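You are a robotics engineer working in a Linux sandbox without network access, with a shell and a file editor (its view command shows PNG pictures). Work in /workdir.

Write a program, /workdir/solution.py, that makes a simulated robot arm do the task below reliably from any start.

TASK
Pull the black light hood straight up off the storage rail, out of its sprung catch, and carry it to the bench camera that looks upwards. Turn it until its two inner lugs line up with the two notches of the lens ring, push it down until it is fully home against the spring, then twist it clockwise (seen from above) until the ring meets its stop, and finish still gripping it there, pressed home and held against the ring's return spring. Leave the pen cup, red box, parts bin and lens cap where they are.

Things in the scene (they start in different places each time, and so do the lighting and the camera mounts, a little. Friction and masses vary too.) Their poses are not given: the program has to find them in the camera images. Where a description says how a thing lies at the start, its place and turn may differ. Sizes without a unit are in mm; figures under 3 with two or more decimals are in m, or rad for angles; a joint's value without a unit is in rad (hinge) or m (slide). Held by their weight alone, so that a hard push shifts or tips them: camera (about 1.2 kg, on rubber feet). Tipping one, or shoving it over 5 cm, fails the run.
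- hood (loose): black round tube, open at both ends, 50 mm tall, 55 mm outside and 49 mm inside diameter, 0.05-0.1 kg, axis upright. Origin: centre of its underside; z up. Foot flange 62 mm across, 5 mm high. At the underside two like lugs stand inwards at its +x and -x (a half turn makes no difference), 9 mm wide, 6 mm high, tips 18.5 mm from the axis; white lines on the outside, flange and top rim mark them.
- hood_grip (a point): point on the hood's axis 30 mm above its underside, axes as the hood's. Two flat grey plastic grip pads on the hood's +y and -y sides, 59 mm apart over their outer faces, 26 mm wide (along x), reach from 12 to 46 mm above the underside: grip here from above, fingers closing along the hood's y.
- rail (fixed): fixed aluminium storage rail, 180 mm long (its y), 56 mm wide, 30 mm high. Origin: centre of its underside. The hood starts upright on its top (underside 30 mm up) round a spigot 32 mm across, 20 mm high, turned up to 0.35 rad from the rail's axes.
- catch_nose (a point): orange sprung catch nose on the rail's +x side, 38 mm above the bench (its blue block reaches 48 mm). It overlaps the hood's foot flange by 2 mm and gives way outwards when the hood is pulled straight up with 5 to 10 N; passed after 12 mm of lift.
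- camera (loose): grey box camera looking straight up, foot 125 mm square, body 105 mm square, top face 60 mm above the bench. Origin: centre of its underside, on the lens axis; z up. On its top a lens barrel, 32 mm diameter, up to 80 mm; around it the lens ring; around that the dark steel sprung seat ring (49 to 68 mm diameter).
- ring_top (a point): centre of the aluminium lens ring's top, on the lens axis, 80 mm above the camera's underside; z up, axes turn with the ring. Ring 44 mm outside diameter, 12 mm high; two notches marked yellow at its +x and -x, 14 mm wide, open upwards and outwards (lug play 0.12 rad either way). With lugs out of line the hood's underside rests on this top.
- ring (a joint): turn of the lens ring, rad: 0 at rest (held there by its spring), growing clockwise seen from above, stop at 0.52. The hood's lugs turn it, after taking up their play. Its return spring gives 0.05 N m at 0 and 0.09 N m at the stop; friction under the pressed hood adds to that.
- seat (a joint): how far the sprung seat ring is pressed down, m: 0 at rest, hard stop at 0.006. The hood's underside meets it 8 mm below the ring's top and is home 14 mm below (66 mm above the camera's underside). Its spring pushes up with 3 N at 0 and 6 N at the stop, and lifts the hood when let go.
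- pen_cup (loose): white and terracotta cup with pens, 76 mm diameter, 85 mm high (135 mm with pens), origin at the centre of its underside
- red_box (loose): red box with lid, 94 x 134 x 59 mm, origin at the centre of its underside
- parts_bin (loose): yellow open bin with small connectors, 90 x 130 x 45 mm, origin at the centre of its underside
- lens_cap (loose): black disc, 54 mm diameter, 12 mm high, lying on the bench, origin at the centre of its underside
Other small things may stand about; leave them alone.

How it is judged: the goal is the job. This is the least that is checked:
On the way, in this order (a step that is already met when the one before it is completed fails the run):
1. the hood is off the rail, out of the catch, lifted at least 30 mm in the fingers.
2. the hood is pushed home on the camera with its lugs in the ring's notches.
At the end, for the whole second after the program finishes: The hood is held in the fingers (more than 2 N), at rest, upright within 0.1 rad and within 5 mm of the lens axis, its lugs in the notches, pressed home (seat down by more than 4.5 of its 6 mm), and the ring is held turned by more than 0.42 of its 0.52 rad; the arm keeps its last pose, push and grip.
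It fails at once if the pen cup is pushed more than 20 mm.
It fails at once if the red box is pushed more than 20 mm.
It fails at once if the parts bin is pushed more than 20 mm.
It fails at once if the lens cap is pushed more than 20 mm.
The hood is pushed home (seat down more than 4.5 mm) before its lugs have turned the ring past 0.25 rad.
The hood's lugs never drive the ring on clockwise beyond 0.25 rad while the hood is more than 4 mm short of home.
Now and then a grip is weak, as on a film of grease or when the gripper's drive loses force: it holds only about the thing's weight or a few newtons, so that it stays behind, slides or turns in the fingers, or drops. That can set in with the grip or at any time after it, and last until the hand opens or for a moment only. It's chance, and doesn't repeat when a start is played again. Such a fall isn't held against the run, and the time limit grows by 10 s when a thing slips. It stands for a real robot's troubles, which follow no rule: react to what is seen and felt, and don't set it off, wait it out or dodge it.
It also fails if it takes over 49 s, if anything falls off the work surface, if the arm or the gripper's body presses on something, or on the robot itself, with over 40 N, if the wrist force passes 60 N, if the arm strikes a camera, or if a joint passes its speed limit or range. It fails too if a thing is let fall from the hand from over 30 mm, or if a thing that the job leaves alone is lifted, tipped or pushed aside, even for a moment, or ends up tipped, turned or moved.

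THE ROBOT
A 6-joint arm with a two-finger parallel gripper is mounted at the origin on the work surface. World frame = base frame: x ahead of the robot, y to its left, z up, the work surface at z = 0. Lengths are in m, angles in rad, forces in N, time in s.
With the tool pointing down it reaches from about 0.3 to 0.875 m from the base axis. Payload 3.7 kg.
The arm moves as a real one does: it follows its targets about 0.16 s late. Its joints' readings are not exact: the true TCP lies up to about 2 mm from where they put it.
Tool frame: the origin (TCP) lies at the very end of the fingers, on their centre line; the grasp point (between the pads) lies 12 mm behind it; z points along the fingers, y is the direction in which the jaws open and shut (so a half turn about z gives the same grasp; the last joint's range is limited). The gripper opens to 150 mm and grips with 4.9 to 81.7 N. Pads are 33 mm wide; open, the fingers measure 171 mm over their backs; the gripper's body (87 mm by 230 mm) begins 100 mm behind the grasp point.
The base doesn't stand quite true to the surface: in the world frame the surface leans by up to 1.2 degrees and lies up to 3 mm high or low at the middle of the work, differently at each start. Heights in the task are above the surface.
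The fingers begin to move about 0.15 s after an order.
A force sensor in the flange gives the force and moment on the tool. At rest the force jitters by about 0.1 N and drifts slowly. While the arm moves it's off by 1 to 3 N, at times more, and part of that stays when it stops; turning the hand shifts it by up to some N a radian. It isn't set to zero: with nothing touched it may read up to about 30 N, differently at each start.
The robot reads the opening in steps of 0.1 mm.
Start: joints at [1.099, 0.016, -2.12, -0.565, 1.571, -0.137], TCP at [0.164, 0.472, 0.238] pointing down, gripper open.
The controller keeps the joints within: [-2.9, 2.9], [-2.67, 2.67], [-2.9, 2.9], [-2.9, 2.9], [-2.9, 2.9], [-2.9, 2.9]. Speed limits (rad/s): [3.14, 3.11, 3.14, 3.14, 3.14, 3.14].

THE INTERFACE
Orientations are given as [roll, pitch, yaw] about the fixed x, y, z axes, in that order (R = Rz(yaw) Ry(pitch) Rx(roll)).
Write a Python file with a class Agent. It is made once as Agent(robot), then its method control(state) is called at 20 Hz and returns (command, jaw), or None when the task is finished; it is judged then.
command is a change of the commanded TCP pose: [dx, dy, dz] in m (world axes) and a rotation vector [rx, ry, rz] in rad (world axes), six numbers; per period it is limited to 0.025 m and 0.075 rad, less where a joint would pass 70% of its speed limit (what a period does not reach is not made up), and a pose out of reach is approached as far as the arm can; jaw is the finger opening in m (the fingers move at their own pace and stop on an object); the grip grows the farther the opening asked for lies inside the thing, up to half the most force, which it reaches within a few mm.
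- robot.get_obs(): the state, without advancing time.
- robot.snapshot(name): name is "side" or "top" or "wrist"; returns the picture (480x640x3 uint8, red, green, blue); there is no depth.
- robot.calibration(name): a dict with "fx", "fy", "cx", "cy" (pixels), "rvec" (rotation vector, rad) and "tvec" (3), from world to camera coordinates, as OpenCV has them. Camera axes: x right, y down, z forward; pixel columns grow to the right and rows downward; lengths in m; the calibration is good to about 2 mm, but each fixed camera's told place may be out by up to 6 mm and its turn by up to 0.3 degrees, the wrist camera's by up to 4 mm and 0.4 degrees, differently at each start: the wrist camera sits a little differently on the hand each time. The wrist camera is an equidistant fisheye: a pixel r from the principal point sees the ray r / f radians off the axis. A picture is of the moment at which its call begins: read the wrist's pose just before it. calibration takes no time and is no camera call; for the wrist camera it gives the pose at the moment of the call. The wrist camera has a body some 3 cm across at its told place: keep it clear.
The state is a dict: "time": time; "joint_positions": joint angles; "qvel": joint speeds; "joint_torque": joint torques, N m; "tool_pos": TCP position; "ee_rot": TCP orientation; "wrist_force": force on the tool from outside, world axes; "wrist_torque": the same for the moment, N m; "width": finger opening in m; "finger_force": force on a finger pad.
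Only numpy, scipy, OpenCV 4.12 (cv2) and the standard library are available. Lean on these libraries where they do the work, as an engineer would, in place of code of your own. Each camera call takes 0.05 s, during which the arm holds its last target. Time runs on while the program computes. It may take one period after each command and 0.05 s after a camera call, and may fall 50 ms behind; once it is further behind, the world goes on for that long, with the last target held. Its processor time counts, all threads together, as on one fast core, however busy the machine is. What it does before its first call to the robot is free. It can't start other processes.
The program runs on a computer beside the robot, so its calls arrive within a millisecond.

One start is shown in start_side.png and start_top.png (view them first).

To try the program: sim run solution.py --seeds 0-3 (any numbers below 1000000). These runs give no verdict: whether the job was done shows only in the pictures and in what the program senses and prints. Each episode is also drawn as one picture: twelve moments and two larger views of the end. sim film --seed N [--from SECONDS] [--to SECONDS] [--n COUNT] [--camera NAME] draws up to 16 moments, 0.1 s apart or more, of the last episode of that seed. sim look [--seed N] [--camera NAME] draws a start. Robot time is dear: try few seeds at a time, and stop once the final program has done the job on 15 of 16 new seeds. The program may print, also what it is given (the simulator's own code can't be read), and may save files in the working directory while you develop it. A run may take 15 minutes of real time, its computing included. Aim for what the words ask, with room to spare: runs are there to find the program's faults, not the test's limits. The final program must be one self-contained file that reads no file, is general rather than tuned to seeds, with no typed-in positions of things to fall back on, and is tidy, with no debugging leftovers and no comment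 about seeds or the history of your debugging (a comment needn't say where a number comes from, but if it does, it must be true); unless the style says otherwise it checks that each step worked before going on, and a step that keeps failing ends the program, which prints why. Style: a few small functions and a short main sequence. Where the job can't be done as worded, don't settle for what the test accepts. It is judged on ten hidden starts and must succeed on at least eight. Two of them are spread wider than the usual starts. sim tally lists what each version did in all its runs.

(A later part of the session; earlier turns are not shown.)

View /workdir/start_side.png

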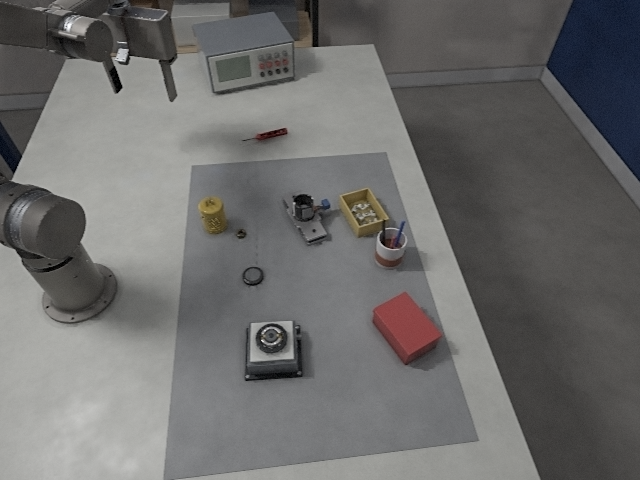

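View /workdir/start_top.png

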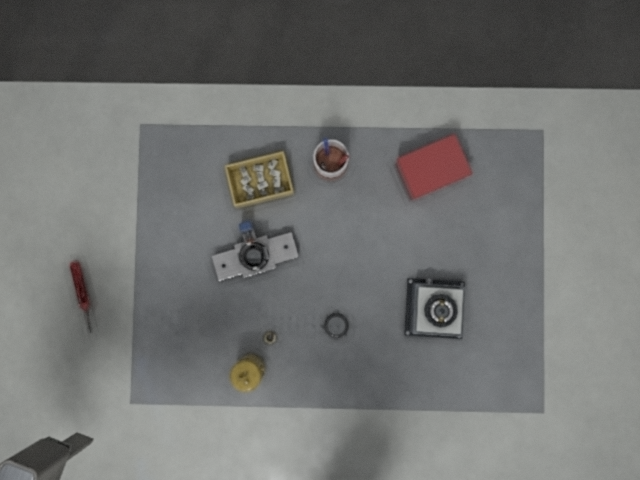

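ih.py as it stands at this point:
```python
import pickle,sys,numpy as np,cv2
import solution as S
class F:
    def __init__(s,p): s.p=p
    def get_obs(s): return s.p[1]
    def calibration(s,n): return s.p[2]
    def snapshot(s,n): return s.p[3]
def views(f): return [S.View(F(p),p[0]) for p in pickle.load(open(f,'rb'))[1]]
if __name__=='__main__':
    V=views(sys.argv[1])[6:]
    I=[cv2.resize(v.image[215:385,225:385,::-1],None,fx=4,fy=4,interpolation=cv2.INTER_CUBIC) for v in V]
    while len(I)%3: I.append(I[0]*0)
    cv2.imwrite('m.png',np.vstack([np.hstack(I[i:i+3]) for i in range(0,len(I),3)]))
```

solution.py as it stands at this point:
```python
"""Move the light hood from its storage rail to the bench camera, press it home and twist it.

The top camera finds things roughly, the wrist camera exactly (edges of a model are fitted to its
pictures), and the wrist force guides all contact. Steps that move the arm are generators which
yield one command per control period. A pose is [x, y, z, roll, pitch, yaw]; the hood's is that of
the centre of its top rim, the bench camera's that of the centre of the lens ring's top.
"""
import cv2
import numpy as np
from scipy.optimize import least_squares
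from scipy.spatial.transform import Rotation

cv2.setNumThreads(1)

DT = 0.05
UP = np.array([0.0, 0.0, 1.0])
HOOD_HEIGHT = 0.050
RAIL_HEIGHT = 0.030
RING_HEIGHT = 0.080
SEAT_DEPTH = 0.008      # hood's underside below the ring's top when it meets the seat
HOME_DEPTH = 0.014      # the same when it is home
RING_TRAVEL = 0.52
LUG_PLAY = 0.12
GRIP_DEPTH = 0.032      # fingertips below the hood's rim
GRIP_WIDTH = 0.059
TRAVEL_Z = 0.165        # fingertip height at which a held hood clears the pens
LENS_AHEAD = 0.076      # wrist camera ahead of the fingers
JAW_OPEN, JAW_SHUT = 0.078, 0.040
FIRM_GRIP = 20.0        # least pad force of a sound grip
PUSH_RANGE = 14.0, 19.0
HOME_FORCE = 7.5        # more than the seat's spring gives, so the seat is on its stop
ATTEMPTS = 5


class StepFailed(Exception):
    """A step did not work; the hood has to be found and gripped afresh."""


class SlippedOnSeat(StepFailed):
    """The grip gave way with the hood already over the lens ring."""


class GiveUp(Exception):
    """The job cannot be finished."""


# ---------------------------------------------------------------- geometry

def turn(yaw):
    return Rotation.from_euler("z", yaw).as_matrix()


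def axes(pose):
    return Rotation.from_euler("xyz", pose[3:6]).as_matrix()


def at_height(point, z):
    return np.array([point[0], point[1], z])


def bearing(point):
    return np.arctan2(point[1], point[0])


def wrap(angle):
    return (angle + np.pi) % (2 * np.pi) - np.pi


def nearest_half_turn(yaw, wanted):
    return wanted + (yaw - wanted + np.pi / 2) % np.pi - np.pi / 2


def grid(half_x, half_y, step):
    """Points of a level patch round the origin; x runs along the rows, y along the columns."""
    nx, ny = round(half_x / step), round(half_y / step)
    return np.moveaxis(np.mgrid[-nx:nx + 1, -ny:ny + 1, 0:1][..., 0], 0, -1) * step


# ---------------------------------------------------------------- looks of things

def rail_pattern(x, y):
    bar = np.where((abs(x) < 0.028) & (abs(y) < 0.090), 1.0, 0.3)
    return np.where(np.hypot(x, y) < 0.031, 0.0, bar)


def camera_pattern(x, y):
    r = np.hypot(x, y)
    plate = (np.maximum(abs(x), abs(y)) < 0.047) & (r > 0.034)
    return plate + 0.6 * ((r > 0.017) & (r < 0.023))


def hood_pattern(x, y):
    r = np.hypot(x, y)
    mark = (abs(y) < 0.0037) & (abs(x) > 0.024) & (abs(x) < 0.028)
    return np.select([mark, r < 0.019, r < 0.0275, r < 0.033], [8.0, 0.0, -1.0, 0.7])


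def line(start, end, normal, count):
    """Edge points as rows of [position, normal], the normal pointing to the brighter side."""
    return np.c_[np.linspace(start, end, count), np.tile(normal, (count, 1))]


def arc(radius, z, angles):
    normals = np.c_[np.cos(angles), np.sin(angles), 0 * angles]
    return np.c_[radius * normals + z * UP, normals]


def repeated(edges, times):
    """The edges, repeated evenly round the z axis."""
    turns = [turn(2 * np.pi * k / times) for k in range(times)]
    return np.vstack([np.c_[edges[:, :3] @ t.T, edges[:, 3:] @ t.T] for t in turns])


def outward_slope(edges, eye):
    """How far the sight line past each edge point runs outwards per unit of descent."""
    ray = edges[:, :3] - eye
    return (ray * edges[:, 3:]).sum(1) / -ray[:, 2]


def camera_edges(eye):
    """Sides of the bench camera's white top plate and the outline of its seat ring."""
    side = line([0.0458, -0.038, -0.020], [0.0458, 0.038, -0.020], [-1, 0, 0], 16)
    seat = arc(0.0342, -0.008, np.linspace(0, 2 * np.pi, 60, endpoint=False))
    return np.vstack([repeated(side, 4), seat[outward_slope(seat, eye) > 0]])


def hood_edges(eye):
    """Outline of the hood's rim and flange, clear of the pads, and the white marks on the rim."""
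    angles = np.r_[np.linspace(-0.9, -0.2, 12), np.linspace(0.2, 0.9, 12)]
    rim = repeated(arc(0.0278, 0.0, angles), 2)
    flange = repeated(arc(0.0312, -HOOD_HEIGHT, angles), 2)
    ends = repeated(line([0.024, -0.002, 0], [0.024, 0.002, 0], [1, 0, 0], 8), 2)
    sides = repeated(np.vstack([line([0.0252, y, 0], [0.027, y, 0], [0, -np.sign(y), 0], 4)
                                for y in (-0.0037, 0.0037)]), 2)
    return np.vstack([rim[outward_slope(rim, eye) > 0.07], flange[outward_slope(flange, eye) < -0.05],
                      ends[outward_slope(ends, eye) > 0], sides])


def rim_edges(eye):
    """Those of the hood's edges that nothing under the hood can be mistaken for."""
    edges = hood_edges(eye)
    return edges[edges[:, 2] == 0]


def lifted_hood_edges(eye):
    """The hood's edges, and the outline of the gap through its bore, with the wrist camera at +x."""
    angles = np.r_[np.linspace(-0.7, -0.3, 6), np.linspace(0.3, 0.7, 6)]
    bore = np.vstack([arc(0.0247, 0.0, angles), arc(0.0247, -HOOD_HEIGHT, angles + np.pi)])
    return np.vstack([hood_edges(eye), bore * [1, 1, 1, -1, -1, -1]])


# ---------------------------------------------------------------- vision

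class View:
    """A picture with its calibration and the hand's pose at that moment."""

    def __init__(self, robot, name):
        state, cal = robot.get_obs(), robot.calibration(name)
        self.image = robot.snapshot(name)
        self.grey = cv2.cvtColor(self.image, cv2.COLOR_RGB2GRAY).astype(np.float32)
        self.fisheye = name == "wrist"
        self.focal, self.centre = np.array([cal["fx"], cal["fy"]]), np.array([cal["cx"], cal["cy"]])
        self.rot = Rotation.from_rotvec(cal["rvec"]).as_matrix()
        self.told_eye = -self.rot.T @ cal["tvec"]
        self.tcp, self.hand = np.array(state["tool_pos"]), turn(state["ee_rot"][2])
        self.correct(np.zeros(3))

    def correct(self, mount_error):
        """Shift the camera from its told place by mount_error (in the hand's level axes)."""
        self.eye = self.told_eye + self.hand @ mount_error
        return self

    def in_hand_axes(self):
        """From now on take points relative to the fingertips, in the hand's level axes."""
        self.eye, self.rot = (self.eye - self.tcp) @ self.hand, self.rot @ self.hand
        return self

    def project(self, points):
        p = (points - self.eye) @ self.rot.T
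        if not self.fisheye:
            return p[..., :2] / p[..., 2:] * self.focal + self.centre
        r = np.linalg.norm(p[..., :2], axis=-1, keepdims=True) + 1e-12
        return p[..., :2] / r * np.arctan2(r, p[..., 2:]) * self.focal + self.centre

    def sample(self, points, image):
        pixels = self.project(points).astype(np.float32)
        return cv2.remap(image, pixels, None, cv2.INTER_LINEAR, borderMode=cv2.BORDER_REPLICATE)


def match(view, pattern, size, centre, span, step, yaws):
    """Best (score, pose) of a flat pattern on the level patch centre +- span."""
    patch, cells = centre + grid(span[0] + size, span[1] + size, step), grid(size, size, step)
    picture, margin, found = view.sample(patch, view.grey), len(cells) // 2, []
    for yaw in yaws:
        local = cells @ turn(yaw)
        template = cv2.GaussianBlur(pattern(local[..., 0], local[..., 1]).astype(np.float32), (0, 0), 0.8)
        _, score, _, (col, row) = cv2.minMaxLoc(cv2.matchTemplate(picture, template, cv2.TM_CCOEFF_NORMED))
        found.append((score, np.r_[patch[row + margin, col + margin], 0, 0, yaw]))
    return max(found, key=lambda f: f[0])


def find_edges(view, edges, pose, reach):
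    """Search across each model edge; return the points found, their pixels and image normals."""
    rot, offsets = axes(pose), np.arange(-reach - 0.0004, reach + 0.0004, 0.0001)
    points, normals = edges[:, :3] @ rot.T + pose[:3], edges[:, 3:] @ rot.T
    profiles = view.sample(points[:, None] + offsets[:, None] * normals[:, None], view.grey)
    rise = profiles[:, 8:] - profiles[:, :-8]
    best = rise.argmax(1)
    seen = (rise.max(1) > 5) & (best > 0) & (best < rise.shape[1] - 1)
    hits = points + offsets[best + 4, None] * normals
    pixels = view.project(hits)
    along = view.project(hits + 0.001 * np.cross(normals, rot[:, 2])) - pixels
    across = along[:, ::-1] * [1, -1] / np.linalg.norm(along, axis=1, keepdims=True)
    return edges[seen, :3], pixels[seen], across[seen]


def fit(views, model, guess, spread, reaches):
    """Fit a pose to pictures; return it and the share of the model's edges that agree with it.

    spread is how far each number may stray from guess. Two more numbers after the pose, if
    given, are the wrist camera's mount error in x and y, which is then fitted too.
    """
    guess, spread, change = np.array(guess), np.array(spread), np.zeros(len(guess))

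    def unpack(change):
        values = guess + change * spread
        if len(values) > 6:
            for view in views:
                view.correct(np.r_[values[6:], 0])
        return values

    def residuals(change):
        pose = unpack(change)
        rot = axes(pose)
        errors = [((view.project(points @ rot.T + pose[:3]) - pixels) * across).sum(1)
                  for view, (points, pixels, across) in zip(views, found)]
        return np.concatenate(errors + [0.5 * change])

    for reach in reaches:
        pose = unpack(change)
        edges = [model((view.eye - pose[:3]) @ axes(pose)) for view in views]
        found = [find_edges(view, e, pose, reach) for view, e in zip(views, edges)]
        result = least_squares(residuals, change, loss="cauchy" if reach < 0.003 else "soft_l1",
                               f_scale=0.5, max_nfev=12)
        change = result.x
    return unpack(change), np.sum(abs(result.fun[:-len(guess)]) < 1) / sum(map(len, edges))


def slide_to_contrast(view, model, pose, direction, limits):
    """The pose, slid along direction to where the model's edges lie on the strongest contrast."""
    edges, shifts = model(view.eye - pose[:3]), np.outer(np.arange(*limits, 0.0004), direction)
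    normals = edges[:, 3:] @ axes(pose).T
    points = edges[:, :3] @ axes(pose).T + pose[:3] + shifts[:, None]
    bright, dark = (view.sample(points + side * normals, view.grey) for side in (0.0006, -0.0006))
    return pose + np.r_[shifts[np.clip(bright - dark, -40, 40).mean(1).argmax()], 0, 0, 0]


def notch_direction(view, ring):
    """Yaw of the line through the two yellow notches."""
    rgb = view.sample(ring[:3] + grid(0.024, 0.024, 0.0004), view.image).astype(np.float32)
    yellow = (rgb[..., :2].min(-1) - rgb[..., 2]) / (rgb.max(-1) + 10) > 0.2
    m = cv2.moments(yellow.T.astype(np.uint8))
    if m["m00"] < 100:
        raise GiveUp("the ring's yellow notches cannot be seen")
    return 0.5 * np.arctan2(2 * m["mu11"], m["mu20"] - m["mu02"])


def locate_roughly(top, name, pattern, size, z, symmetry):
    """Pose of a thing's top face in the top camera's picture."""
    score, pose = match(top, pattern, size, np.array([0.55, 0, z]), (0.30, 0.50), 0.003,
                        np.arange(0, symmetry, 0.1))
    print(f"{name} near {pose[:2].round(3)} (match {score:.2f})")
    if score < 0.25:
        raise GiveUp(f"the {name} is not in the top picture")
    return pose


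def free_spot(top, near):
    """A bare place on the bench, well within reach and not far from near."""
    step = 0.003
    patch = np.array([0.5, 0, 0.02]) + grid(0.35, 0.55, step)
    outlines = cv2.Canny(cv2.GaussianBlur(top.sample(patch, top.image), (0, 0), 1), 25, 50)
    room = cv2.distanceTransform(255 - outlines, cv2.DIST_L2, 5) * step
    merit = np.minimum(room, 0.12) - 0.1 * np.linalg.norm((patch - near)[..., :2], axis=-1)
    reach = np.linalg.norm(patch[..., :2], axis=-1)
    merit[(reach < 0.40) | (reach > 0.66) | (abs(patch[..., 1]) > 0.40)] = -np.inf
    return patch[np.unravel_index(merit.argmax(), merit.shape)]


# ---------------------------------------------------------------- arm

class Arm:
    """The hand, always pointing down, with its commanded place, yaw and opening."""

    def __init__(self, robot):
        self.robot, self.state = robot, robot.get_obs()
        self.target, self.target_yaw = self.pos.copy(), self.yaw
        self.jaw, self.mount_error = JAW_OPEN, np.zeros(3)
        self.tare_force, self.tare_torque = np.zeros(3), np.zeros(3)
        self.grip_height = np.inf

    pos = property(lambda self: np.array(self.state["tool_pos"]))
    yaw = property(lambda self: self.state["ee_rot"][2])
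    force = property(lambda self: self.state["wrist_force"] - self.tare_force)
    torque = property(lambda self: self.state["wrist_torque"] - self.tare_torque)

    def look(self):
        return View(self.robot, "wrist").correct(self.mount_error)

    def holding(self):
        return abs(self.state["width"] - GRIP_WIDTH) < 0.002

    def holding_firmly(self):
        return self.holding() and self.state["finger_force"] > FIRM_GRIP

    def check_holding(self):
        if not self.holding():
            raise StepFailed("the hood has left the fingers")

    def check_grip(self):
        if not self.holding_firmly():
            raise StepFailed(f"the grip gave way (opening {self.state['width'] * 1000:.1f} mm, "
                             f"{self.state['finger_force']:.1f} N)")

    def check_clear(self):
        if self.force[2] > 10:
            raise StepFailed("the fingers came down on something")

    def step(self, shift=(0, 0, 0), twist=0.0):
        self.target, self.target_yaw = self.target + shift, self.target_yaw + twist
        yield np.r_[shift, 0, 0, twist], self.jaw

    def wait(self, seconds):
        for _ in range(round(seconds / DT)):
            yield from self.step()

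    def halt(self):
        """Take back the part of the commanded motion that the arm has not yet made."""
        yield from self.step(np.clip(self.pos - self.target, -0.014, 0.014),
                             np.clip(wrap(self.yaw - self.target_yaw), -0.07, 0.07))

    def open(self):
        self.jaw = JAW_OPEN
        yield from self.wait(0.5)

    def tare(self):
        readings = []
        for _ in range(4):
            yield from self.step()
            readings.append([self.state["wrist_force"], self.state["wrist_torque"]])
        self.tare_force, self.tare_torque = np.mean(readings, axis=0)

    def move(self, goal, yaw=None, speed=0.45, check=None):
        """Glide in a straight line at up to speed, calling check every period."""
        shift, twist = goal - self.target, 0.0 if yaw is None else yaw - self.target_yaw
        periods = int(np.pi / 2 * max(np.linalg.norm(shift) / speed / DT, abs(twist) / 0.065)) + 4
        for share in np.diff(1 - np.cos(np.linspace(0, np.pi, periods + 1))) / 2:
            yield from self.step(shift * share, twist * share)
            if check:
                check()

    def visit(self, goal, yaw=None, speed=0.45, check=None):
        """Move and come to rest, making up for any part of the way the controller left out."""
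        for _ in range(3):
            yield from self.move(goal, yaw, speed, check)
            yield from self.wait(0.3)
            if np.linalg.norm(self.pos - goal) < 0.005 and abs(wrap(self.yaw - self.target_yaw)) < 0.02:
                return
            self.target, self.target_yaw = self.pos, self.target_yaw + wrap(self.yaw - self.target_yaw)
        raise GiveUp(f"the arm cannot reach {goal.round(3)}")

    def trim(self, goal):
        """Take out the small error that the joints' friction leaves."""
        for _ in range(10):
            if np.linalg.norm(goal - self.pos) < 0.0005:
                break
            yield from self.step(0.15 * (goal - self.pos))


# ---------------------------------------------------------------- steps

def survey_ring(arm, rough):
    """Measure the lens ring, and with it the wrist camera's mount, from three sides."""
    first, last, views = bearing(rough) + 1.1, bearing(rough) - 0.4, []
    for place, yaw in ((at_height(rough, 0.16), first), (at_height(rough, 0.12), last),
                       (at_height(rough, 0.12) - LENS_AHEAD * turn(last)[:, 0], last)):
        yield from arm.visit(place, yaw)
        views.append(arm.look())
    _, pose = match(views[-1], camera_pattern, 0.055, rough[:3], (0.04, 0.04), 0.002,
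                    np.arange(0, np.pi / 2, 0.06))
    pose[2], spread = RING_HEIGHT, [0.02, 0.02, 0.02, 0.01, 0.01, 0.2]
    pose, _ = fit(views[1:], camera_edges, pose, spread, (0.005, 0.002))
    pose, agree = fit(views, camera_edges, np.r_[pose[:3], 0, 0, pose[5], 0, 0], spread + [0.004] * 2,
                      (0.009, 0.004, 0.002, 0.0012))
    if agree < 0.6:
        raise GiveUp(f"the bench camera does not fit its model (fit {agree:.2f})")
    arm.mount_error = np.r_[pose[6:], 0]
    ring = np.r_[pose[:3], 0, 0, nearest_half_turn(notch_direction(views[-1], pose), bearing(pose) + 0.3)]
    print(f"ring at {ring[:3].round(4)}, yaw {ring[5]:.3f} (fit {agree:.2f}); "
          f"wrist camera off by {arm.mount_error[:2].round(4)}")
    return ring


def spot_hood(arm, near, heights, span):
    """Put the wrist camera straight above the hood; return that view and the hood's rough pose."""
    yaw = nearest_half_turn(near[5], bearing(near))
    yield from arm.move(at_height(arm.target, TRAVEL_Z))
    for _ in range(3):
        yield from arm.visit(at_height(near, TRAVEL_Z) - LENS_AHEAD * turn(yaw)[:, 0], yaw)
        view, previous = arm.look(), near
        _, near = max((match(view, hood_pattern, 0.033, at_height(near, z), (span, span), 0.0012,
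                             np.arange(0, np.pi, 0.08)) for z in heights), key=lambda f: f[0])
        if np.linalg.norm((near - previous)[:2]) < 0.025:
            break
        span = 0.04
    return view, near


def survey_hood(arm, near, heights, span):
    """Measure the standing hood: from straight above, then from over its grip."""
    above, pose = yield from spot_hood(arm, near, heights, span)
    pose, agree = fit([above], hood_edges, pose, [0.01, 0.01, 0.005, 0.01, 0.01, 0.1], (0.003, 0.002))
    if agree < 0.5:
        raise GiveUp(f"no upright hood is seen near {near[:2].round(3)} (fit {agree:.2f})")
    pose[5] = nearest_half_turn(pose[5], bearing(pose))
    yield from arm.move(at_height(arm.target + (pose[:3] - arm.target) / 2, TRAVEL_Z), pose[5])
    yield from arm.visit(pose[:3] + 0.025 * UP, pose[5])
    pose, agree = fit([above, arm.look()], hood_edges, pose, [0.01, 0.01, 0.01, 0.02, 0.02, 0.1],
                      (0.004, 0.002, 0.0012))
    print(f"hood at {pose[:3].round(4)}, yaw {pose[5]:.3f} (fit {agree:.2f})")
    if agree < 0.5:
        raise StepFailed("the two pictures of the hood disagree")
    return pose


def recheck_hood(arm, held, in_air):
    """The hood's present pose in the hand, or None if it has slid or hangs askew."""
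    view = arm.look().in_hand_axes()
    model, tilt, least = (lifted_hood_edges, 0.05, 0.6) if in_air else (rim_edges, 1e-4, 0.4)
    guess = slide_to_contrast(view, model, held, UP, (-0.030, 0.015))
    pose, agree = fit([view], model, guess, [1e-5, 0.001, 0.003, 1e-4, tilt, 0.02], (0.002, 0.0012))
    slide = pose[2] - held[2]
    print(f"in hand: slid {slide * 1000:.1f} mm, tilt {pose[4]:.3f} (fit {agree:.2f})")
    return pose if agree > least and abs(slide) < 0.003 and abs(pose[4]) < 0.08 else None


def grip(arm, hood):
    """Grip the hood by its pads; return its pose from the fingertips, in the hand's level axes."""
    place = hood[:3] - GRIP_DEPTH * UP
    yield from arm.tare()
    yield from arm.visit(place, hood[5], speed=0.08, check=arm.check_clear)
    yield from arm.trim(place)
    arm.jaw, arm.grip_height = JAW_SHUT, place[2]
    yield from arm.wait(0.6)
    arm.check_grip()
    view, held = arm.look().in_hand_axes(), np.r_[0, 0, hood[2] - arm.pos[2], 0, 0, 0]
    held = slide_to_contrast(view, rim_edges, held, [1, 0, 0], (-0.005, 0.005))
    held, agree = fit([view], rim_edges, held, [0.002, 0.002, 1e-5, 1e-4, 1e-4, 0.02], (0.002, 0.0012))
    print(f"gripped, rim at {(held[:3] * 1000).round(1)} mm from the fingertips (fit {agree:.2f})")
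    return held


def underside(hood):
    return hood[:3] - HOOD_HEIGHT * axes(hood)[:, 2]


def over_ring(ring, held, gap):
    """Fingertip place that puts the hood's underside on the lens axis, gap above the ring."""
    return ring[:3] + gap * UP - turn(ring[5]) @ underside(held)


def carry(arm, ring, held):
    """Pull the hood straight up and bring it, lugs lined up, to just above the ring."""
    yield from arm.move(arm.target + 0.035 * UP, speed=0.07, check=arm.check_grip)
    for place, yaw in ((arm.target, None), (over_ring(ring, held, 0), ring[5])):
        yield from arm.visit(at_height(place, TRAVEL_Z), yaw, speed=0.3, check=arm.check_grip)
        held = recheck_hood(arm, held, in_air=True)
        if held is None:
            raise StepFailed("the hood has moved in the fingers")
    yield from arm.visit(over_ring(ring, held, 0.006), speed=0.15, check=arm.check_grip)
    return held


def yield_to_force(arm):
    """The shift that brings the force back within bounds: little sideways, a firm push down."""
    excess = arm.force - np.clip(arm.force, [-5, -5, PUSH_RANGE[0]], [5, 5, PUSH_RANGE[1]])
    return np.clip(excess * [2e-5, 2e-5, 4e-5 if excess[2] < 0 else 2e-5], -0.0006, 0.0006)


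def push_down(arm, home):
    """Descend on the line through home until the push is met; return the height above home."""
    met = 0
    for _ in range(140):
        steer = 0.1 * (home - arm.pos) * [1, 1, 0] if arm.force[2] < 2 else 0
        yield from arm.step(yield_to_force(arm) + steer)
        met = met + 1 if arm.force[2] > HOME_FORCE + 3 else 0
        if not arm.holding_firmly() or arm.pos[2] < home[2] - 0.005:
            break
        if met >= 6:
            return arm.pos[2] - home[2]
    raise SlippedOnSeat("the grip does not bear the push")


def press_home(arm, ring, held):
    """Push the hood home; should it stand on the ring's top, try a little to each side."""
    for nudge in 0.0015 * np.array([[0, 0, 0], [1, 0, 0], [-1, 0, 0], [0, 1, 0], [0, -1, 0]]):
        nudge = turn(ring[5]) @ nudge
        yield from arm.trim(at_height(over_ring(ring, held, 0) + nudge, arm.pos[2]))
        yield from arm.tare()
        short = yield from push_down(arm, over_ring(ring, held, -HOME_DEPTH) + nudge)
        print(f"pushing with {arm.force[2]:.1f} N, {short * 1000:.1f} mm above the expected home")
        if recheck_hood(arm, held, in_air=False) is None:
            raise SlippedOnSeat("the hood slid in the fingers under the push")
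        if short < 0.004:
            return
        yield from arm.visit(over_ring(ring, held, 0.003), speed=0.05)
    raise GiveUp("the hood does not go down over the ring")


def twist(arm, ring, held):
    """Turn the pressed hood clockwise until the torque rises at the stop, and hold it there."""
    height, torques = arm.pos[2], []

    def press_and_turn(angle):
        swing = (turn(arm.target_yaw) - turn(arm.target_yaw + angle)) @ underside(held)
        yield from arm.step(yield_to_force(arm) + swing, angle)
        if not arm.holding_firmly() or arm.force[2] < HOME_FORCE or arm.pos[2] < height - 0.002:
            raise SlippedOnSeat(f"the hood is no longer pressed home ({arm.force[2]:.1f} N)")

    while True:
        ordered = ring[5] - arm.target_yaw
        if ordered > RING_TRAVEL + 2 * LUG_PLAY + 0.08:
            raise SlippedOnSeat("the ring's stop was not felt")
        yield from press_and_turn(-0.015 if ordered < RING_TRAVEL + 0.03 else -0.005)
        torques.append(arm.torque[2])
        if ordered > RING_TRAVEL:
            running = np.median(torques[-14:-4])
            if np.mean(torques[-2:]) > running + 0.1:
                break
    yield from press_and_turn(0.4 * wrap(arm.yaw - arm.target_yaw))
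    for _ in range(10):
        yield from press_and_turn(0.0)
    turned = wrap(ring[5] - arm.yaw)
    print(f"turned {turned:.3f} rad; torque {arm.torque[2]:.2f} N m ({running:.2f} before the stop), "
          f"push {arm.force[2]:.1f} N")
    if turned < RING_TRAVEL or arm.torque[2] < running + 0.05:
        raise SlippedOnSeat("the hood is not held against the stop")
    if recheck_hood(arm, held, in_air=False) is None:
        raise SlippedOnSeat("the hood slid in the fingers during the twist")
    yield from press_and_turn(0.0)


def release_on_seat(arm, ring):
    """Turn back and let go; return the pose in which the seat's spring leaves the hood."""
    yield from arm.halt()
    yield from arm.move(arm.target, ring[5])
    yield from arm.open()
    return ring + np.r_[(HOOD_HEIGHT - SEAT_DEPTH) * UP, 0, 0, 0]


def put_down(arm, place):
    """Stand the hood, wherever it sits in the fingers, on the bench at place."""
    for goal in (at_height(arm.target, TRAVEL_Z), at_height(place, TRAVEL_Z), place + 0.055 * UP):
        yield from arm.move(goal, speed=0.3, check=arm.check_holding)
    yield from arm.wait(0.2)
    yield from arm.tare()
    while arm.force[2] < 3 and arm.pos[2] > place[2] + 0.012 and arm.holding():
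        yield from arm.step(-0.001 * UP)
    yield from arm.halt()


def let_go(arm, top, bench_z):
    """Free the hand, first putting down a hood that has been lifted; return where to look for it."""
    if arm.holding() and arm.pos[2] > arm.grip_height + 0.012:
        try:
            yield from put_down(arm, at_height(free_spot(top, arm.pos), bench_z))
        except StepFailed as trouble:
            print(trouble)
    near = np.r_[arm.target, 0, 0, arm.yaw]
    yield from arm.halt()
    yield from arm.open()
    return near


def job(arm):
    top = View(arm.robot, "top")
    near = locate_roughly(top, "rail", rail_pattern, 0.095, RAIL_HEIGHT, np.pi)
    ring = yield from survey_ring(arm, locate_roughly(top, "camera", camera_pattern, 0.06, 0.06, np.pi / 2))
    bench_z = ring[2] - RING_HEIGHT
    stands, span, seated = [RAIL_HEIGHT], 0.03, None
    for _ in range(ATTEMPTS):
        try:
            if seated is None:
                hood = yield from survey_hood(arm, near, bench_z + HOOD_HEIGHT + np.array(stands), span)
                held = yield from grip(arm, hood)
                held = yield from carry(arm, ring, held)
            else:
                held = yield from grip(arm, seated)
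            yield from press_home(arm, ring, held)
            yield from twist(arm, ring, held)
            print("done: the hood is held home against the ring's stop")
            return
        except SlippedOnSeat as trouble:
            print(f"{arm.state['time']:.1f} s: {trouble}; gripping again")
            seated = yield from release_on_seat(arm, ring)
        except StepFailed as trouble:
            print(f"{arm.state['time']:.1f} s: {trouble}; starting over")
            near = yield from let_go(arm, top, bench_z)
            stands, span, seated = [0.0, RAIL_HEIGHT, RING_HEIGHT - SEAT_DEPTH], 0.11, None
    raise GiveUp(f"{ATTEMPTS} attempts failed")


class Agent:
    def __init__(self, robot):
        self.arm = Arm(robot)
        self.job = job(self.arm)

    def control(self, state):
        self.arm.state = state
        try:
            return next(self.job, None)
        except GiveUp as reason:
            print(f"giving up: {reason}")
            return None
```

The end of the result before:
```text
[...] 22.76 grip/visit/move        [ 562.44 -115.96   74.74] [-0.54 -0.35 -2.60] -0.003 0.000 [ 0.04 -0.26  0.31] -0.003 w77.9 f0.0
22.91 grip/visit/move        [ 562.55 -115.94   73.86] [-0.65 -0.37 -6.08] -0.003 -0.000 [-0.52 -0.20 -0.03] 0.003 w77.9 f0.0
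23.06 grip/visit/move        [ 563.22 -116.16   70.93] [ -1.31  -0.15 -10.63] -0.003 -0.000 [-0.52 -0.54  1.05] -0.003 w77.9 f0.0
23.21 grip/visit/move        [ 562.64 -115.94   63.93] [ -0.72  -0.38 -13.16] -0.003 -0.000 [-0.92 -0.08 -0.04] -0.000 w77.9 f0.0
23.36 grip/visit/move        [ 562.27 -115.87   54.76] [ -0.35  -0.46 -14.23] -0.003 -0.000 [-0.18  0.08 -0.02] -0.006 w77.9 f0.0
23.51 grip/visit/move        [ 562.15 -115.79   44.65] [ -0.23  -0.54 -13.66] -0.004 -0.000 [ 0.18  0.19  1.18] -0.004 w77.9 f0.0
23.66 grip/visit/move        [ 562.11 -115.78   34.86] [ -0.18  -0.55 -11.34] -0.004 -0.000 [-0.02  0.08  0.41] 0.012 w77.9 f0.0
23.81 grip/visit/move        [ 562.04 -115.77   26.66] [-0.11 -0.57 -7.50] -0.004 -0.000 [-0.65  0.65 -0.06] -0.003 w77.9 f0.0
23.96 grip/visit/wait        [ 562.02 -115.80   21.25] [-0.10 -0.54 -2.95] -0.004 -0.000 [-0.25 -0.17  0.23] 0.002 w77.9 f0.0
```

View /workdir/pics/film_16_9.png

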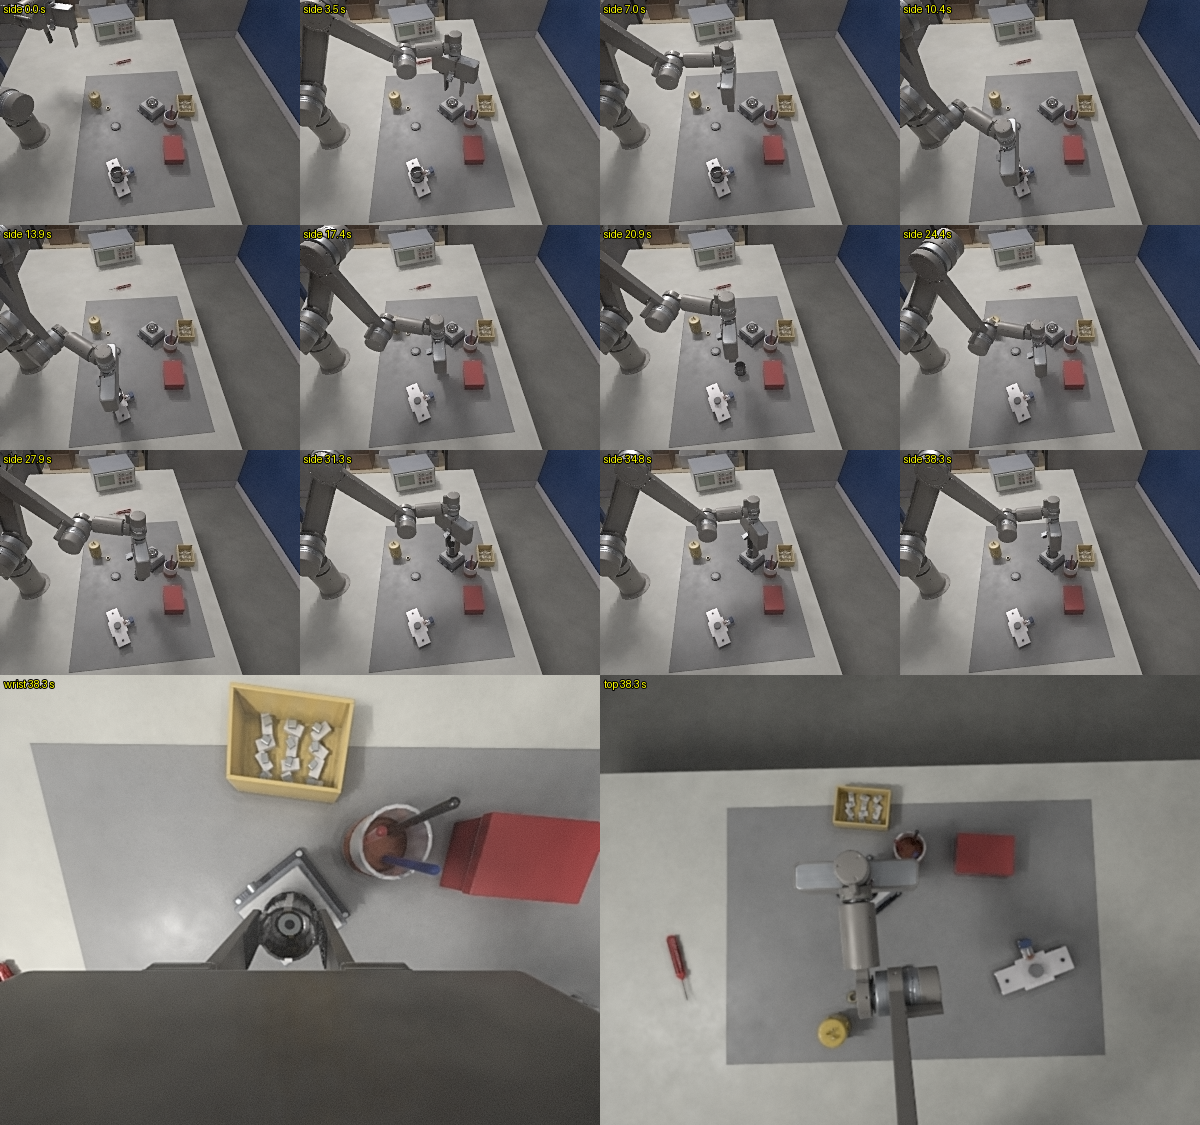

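```bash
cd /workdir; python3 - <<'E'
s=open('solution.py').read()
def rep(a,b):
    global s
    assert s.count(a)==1,a
    s=s.replace(a,b)
rep("FIRM_GRIP = 20.0 ","FIRM_GRIP = 30.0 ")
rep("ATTEMPTS = 5","STOP_TORQUE = 0.2       # rise over the running torque that marks the ring's stop\nATTEMPTS = 5")
rep('''        return abs(self.state["width"] - GRIP_WIDTH) < 0.002
''','''        return self.jaw == JAW_SHUT and self.state["width"] > JAW_SHUT + 0.010
''')
rep('''return self.holding() and self.state["finger_force"]''','''return abs(self.state["width"] - GRIP_WIDTH) < 0.002 and self.state["finger_force"]''')
a=s.index('    def check_grip');b=s.index('    def check_clear');s=s[:a]+s[b:]
rep('''    arm.check_grip()
''','''    if not arm.holding_firmly():
        raise StepFailed(f"no firm grip ({arm.state['width'] * 1000:.1f} mm, {arm.state['finger_force']:.1f} N)")
''')
s=s.replace("check=arm.check_grip","check=arm.check_holding")
rep("(at_height(rough, 0.16), first), (at_height(rough, 0.12), last)","(at_height(rough, TRAVEL_Z), first), (at_height(rough, 0.14), last)")
rep("at_height(rough, 0.12) -","at_height(rough, 0.14) -")
a=s.index('def recheck_hood');b=s.index('def grip(')
s=s[:a]+'''def look_at_held(arm, held, model, tilt):
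    """The held hood's pose, free to have slid along the fingers and tilted, and the fit's quality."""
    view = arm.look().in_hand_axes()
    guess = slide_to_contrast(view, model, held, UP, (-0.030, 0.015))
    pose, agree = fit([view], model, guess, [1e-5, 0.001, 0.003, 1e-4, tilt, 0.02], (0.002, 0.0012))
    print(f"in hand: slid {(pose[2] - held[2]) * 1000:.1f} mm, tilt {pose[4]:.3f} (fit {agree:.2f})")
    return pose, agree


def check_not_slid(arm, held):
    pose, agree = look_at_held(arm, held, rim_edges, 1e-4)
    if agree < 0.4 or abs(pose[2] - held[2]) > 0.003:
        raise SlippedOnSeat("the hood has slid in the fingers")


'''+s[b:]
rep('''        yield from arm.visit(at_height(place, TRAVEL_Z), yaw, speed=0.3, check=arm.check_holding)
        held = recheck_hood(arm, held, in_air=True)
        if held is None:
            raise StepFailed("the hood has moved in the fingers")
''','''        height = TRAVEL_Z + GRIP_DEPTH - held[2]
        yield from arm.visit(at_height(place, height), yaw, speed=0.3, check=arm.check_holding)
        held, agree = look_at_held(arm, held, lifted_hood_edges, 0.05)
        if agree < 0.6 or held[2] < GRIP_DEPTH / 2 or abs(held[4]) > 0.08:
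            raise StepFailed("the hood hangs badly in the fingers")
''')
rep('''        if not arm.holding_firmly() or arm.pos[2] < home[2] - 0.005:
            break
''','''        arm.check_holding()
        if arm.pos[2] - home[2] < (-0.005 if arm.holding_firmly() else HOME_DEPTH - SEAT_DEPTH):
            break
''')
rep('''        if recheck_hood(arm, held, in_air=False) is None:
            raise SlippedOnSeat("the hood slid in the fingers under the push")
''','''        check_not_slid(arm, held)
''')
a=s.index('    while True:\n        ordered');b=s.index('def release_on_seat')
s=s[:a]+'''    while ring[5] - arm.target_yaw < RING_TRAVEL + 0.02:
        yield from press_and_turn(-0.015)
        torques.append(arm.torque[2])
    at_stop = np.median(torques[-8:]) + STOP_TORQUE
    while arm.torque[2] < at_stop:
        yield from press_and_turn(-0.005)
        if ring[5] - arm.target_yaw > RING_TRAVEL + 2 * LUG_PLAY + 0.08:
            raise SlippedOnSeat("the ring's stop was not felt")
    yield from press_and_turn(0.6 * wrap(arm.yaw - arm.target_yaw))
    for _ in range(12):
        yield from press_and_turn(-0.001 if arm.torque[2] < at_stop else 0.0)
    turned = wrap(ring[5] - arm.yaw)
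    print(f"turned {turned:.3f} rad; torque {arm.torque[2]:.2f} N m "
          f"({at_stop - STOP_TORQUE:.2f} before the stop), push {arm.force[2]:.1f} N")
    if turned < RING_TRAVEL or arm.torque[2] < at_stop - STOP_TORQUE / 2:
        raise SlippedOnSeat("the hood is not held against the stop")
    check_not_slid(arm, held)
    yield from press_and_turn(0.0)


'''+s[b:]
rep('''raise SlippedOnSeat(f"the hood is no longer pressed home ({arm.force[2]:.1f} N)")''','''raise SlippedOnSeat(f"the grip gave way in the twist (push {arm.force[2]:.1f} N)")''')
open('solution.py','w').write(s)
E
for s in $(seq 100 131); do f=$(sim look --seed $s --camera top | awk '{print $2}'); cp $f d/top$s.png; done
cat > t6.py <<'E'
from ih import *
import glob
top=views('d/r2379335.pkl')[0];I=[]
for f in sorted(glob.glob('d/top*.png')):
    im=cv2.imread(f);top.image=im[...,::-1].copy();top.grey=cv2.cvtColor(im,cv2.COLOR_BGR2GRAY).astype(np.float32);out=[]
    g=top.grey.copy()
    for pat,size,z,sym in((S.rail_pattern,.095,.03,np.pi),(S.camera_pattern,.06,.06,np.pi/2)):
        top.grey=g.copy()
        m,p=S.match(top,pat,size,np.array([.55,0,z]),(.3,.5),.003,np.arange(0,sym,.1));u=top.project(p[:3]).astype(int)
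        cv2.circle(im,tuple(u.tolist()),18,(0,255,0) if z<.05 else (0,0,255),2)
        top.grey=cv2.inpaint(g.astype(np.uint8),cv2.circle(np.zeros(g.shape,np.uint8),tuple(u.tolist()),52,255,-1),3,cv2.INPAINT_TELEA).astype(np.float32)
        m2,_=S.match(top,pat,size,np.array([.55,0,z]),(.3,.5),.003,np.arange(0,sym,.1));out+=[m,m2,p[0],p[1]]
    print(f,np.round(out,2));I.append(im[90:430,90:570][::1,::1])
cv2.imwrite('m.png',cv2.resize(np.vstack([np.hstack(I[i:i+6]) for i in range(0,30,6)]),None,fx=.66,fy=.66,interpolation=cv2.INTER_AREA))
E
python3 t6.py
```

View /workdir/m.png

```text
d/top100.png [ 0.81  0.39  0.43  0.33  0.8   0.42  0.57 -0.19]
d/top101.png [ 0.73  0.45  0.48 -0.2   0.75  0.41  0.63  0.17]
d/top102.png [ 0.63  0.4   0.41  0.16  0.65  0.38  0.57 -0.29]
d/top103.png [ 0.64  0.52  0.5  -0.34  0.74  0.47  0.46  0.29]
d/top104.png [ 0.52  0.53  0.55  0.26  0.67  0.37  0.39 -0.29]
d/top105.png [ 0.7   0.4   0.57  0.3   0.73  0.38  0.52 -0.34]
d/top106.png [ 0.52  0.5   0.66 -0.17  0.74  0.37  0.66  0.11]
d/top107.png [ 0.57  0.43  0.57  0.35  0.73  0.41  0.44 -0.33]
d/top108.png [ 0.81  0.5   0.47  0.2   0.74  0.38  0.55 -0.32]
d/top109.png [ 0.73  0.48  0.46 -0.23  0.8   0.39  0.64  0.22]
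d/top110.png [ 0.66  0.4   0.42 -0.22  0.75  0.37  0.57  0.3 ]
d/top111.png [ 0.49  0.41  0.43  0.19  0.69  0.39  0.45 -0.18]
d/top112.png [ 0.52  0.41  0.54  0.2   0.65  0.36  0.53 -0.3 ]
d/top113.png [ 0.69  0.41  0.58  0.28  0.78  0.37  0.4  -0.23]
d/top114.png [ 0.38  0.43  0.51 -0.33  0.76  0.37  0.66  0.06]
d/top115.png [ 0.59  0.47  0.36 -0.32  0.66  0.39  0.53  0.28]
d/top116.png [ 0.65  0.53  0.58  0.32  0.75  0.39  0.51 -0.27]
d/top117.png [ 0.68  0.36  0.49  0.24  0.64  0.38  0.6  -0.36]
d/top118.png [ 0.65  0.4   0.61 -0.3   0.63  0.38  0.5   0.31]
d/top119.png [ 0.68  0.52  0.59  0.25  0.7   0.5   0.55 -0.37]
d/top120.png [ 0.73  0.4   0.43  0.1   0.7   0.4   0.45 -0.26]
d/top121.png [ 0.79  0.41  0.58  0.14  0.74  0.38  0.45 -0.24]
d/top122.png [ 0.79  0.45  0.53  0.14  0.79  0.38  0.59 -0.26]
d/top123.png [ 0.53  0.38  0.53 -0.24  0.82  0.38  0.62  0.13]
d/top124.png [ 0.73  0.37  0.61 -0.11  0.78  0.38  0.47  0.29]
d/top125.png [ 0.65  0.47  0.63  0.21  0.77  0.37  0.46 -0.25]
d/top126.png [ 0.68  0.47  0.6   0.34  0.79  0.37  0.43 -0.24]
d/top127.png [ 0.62  0.39  0.53  0.14  0.81  0.39  0.46 -0.09]
d/top128.png [ 0.62  0.46  0.57 -0.28  0.77  0.4   0.56  0.15]
d/top129.png [ 0.54  0.4   0.61 -0.14  0.81  0.37  0.6   0.08]
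d/top130.png [ 0.43  0.36  0.52 -0.04  0.71  0.36  0.51  0.19]
d/top131.png [ 0.49  0.58  0.25  0.13  0.73  0.36  0.5  -0.22]
```

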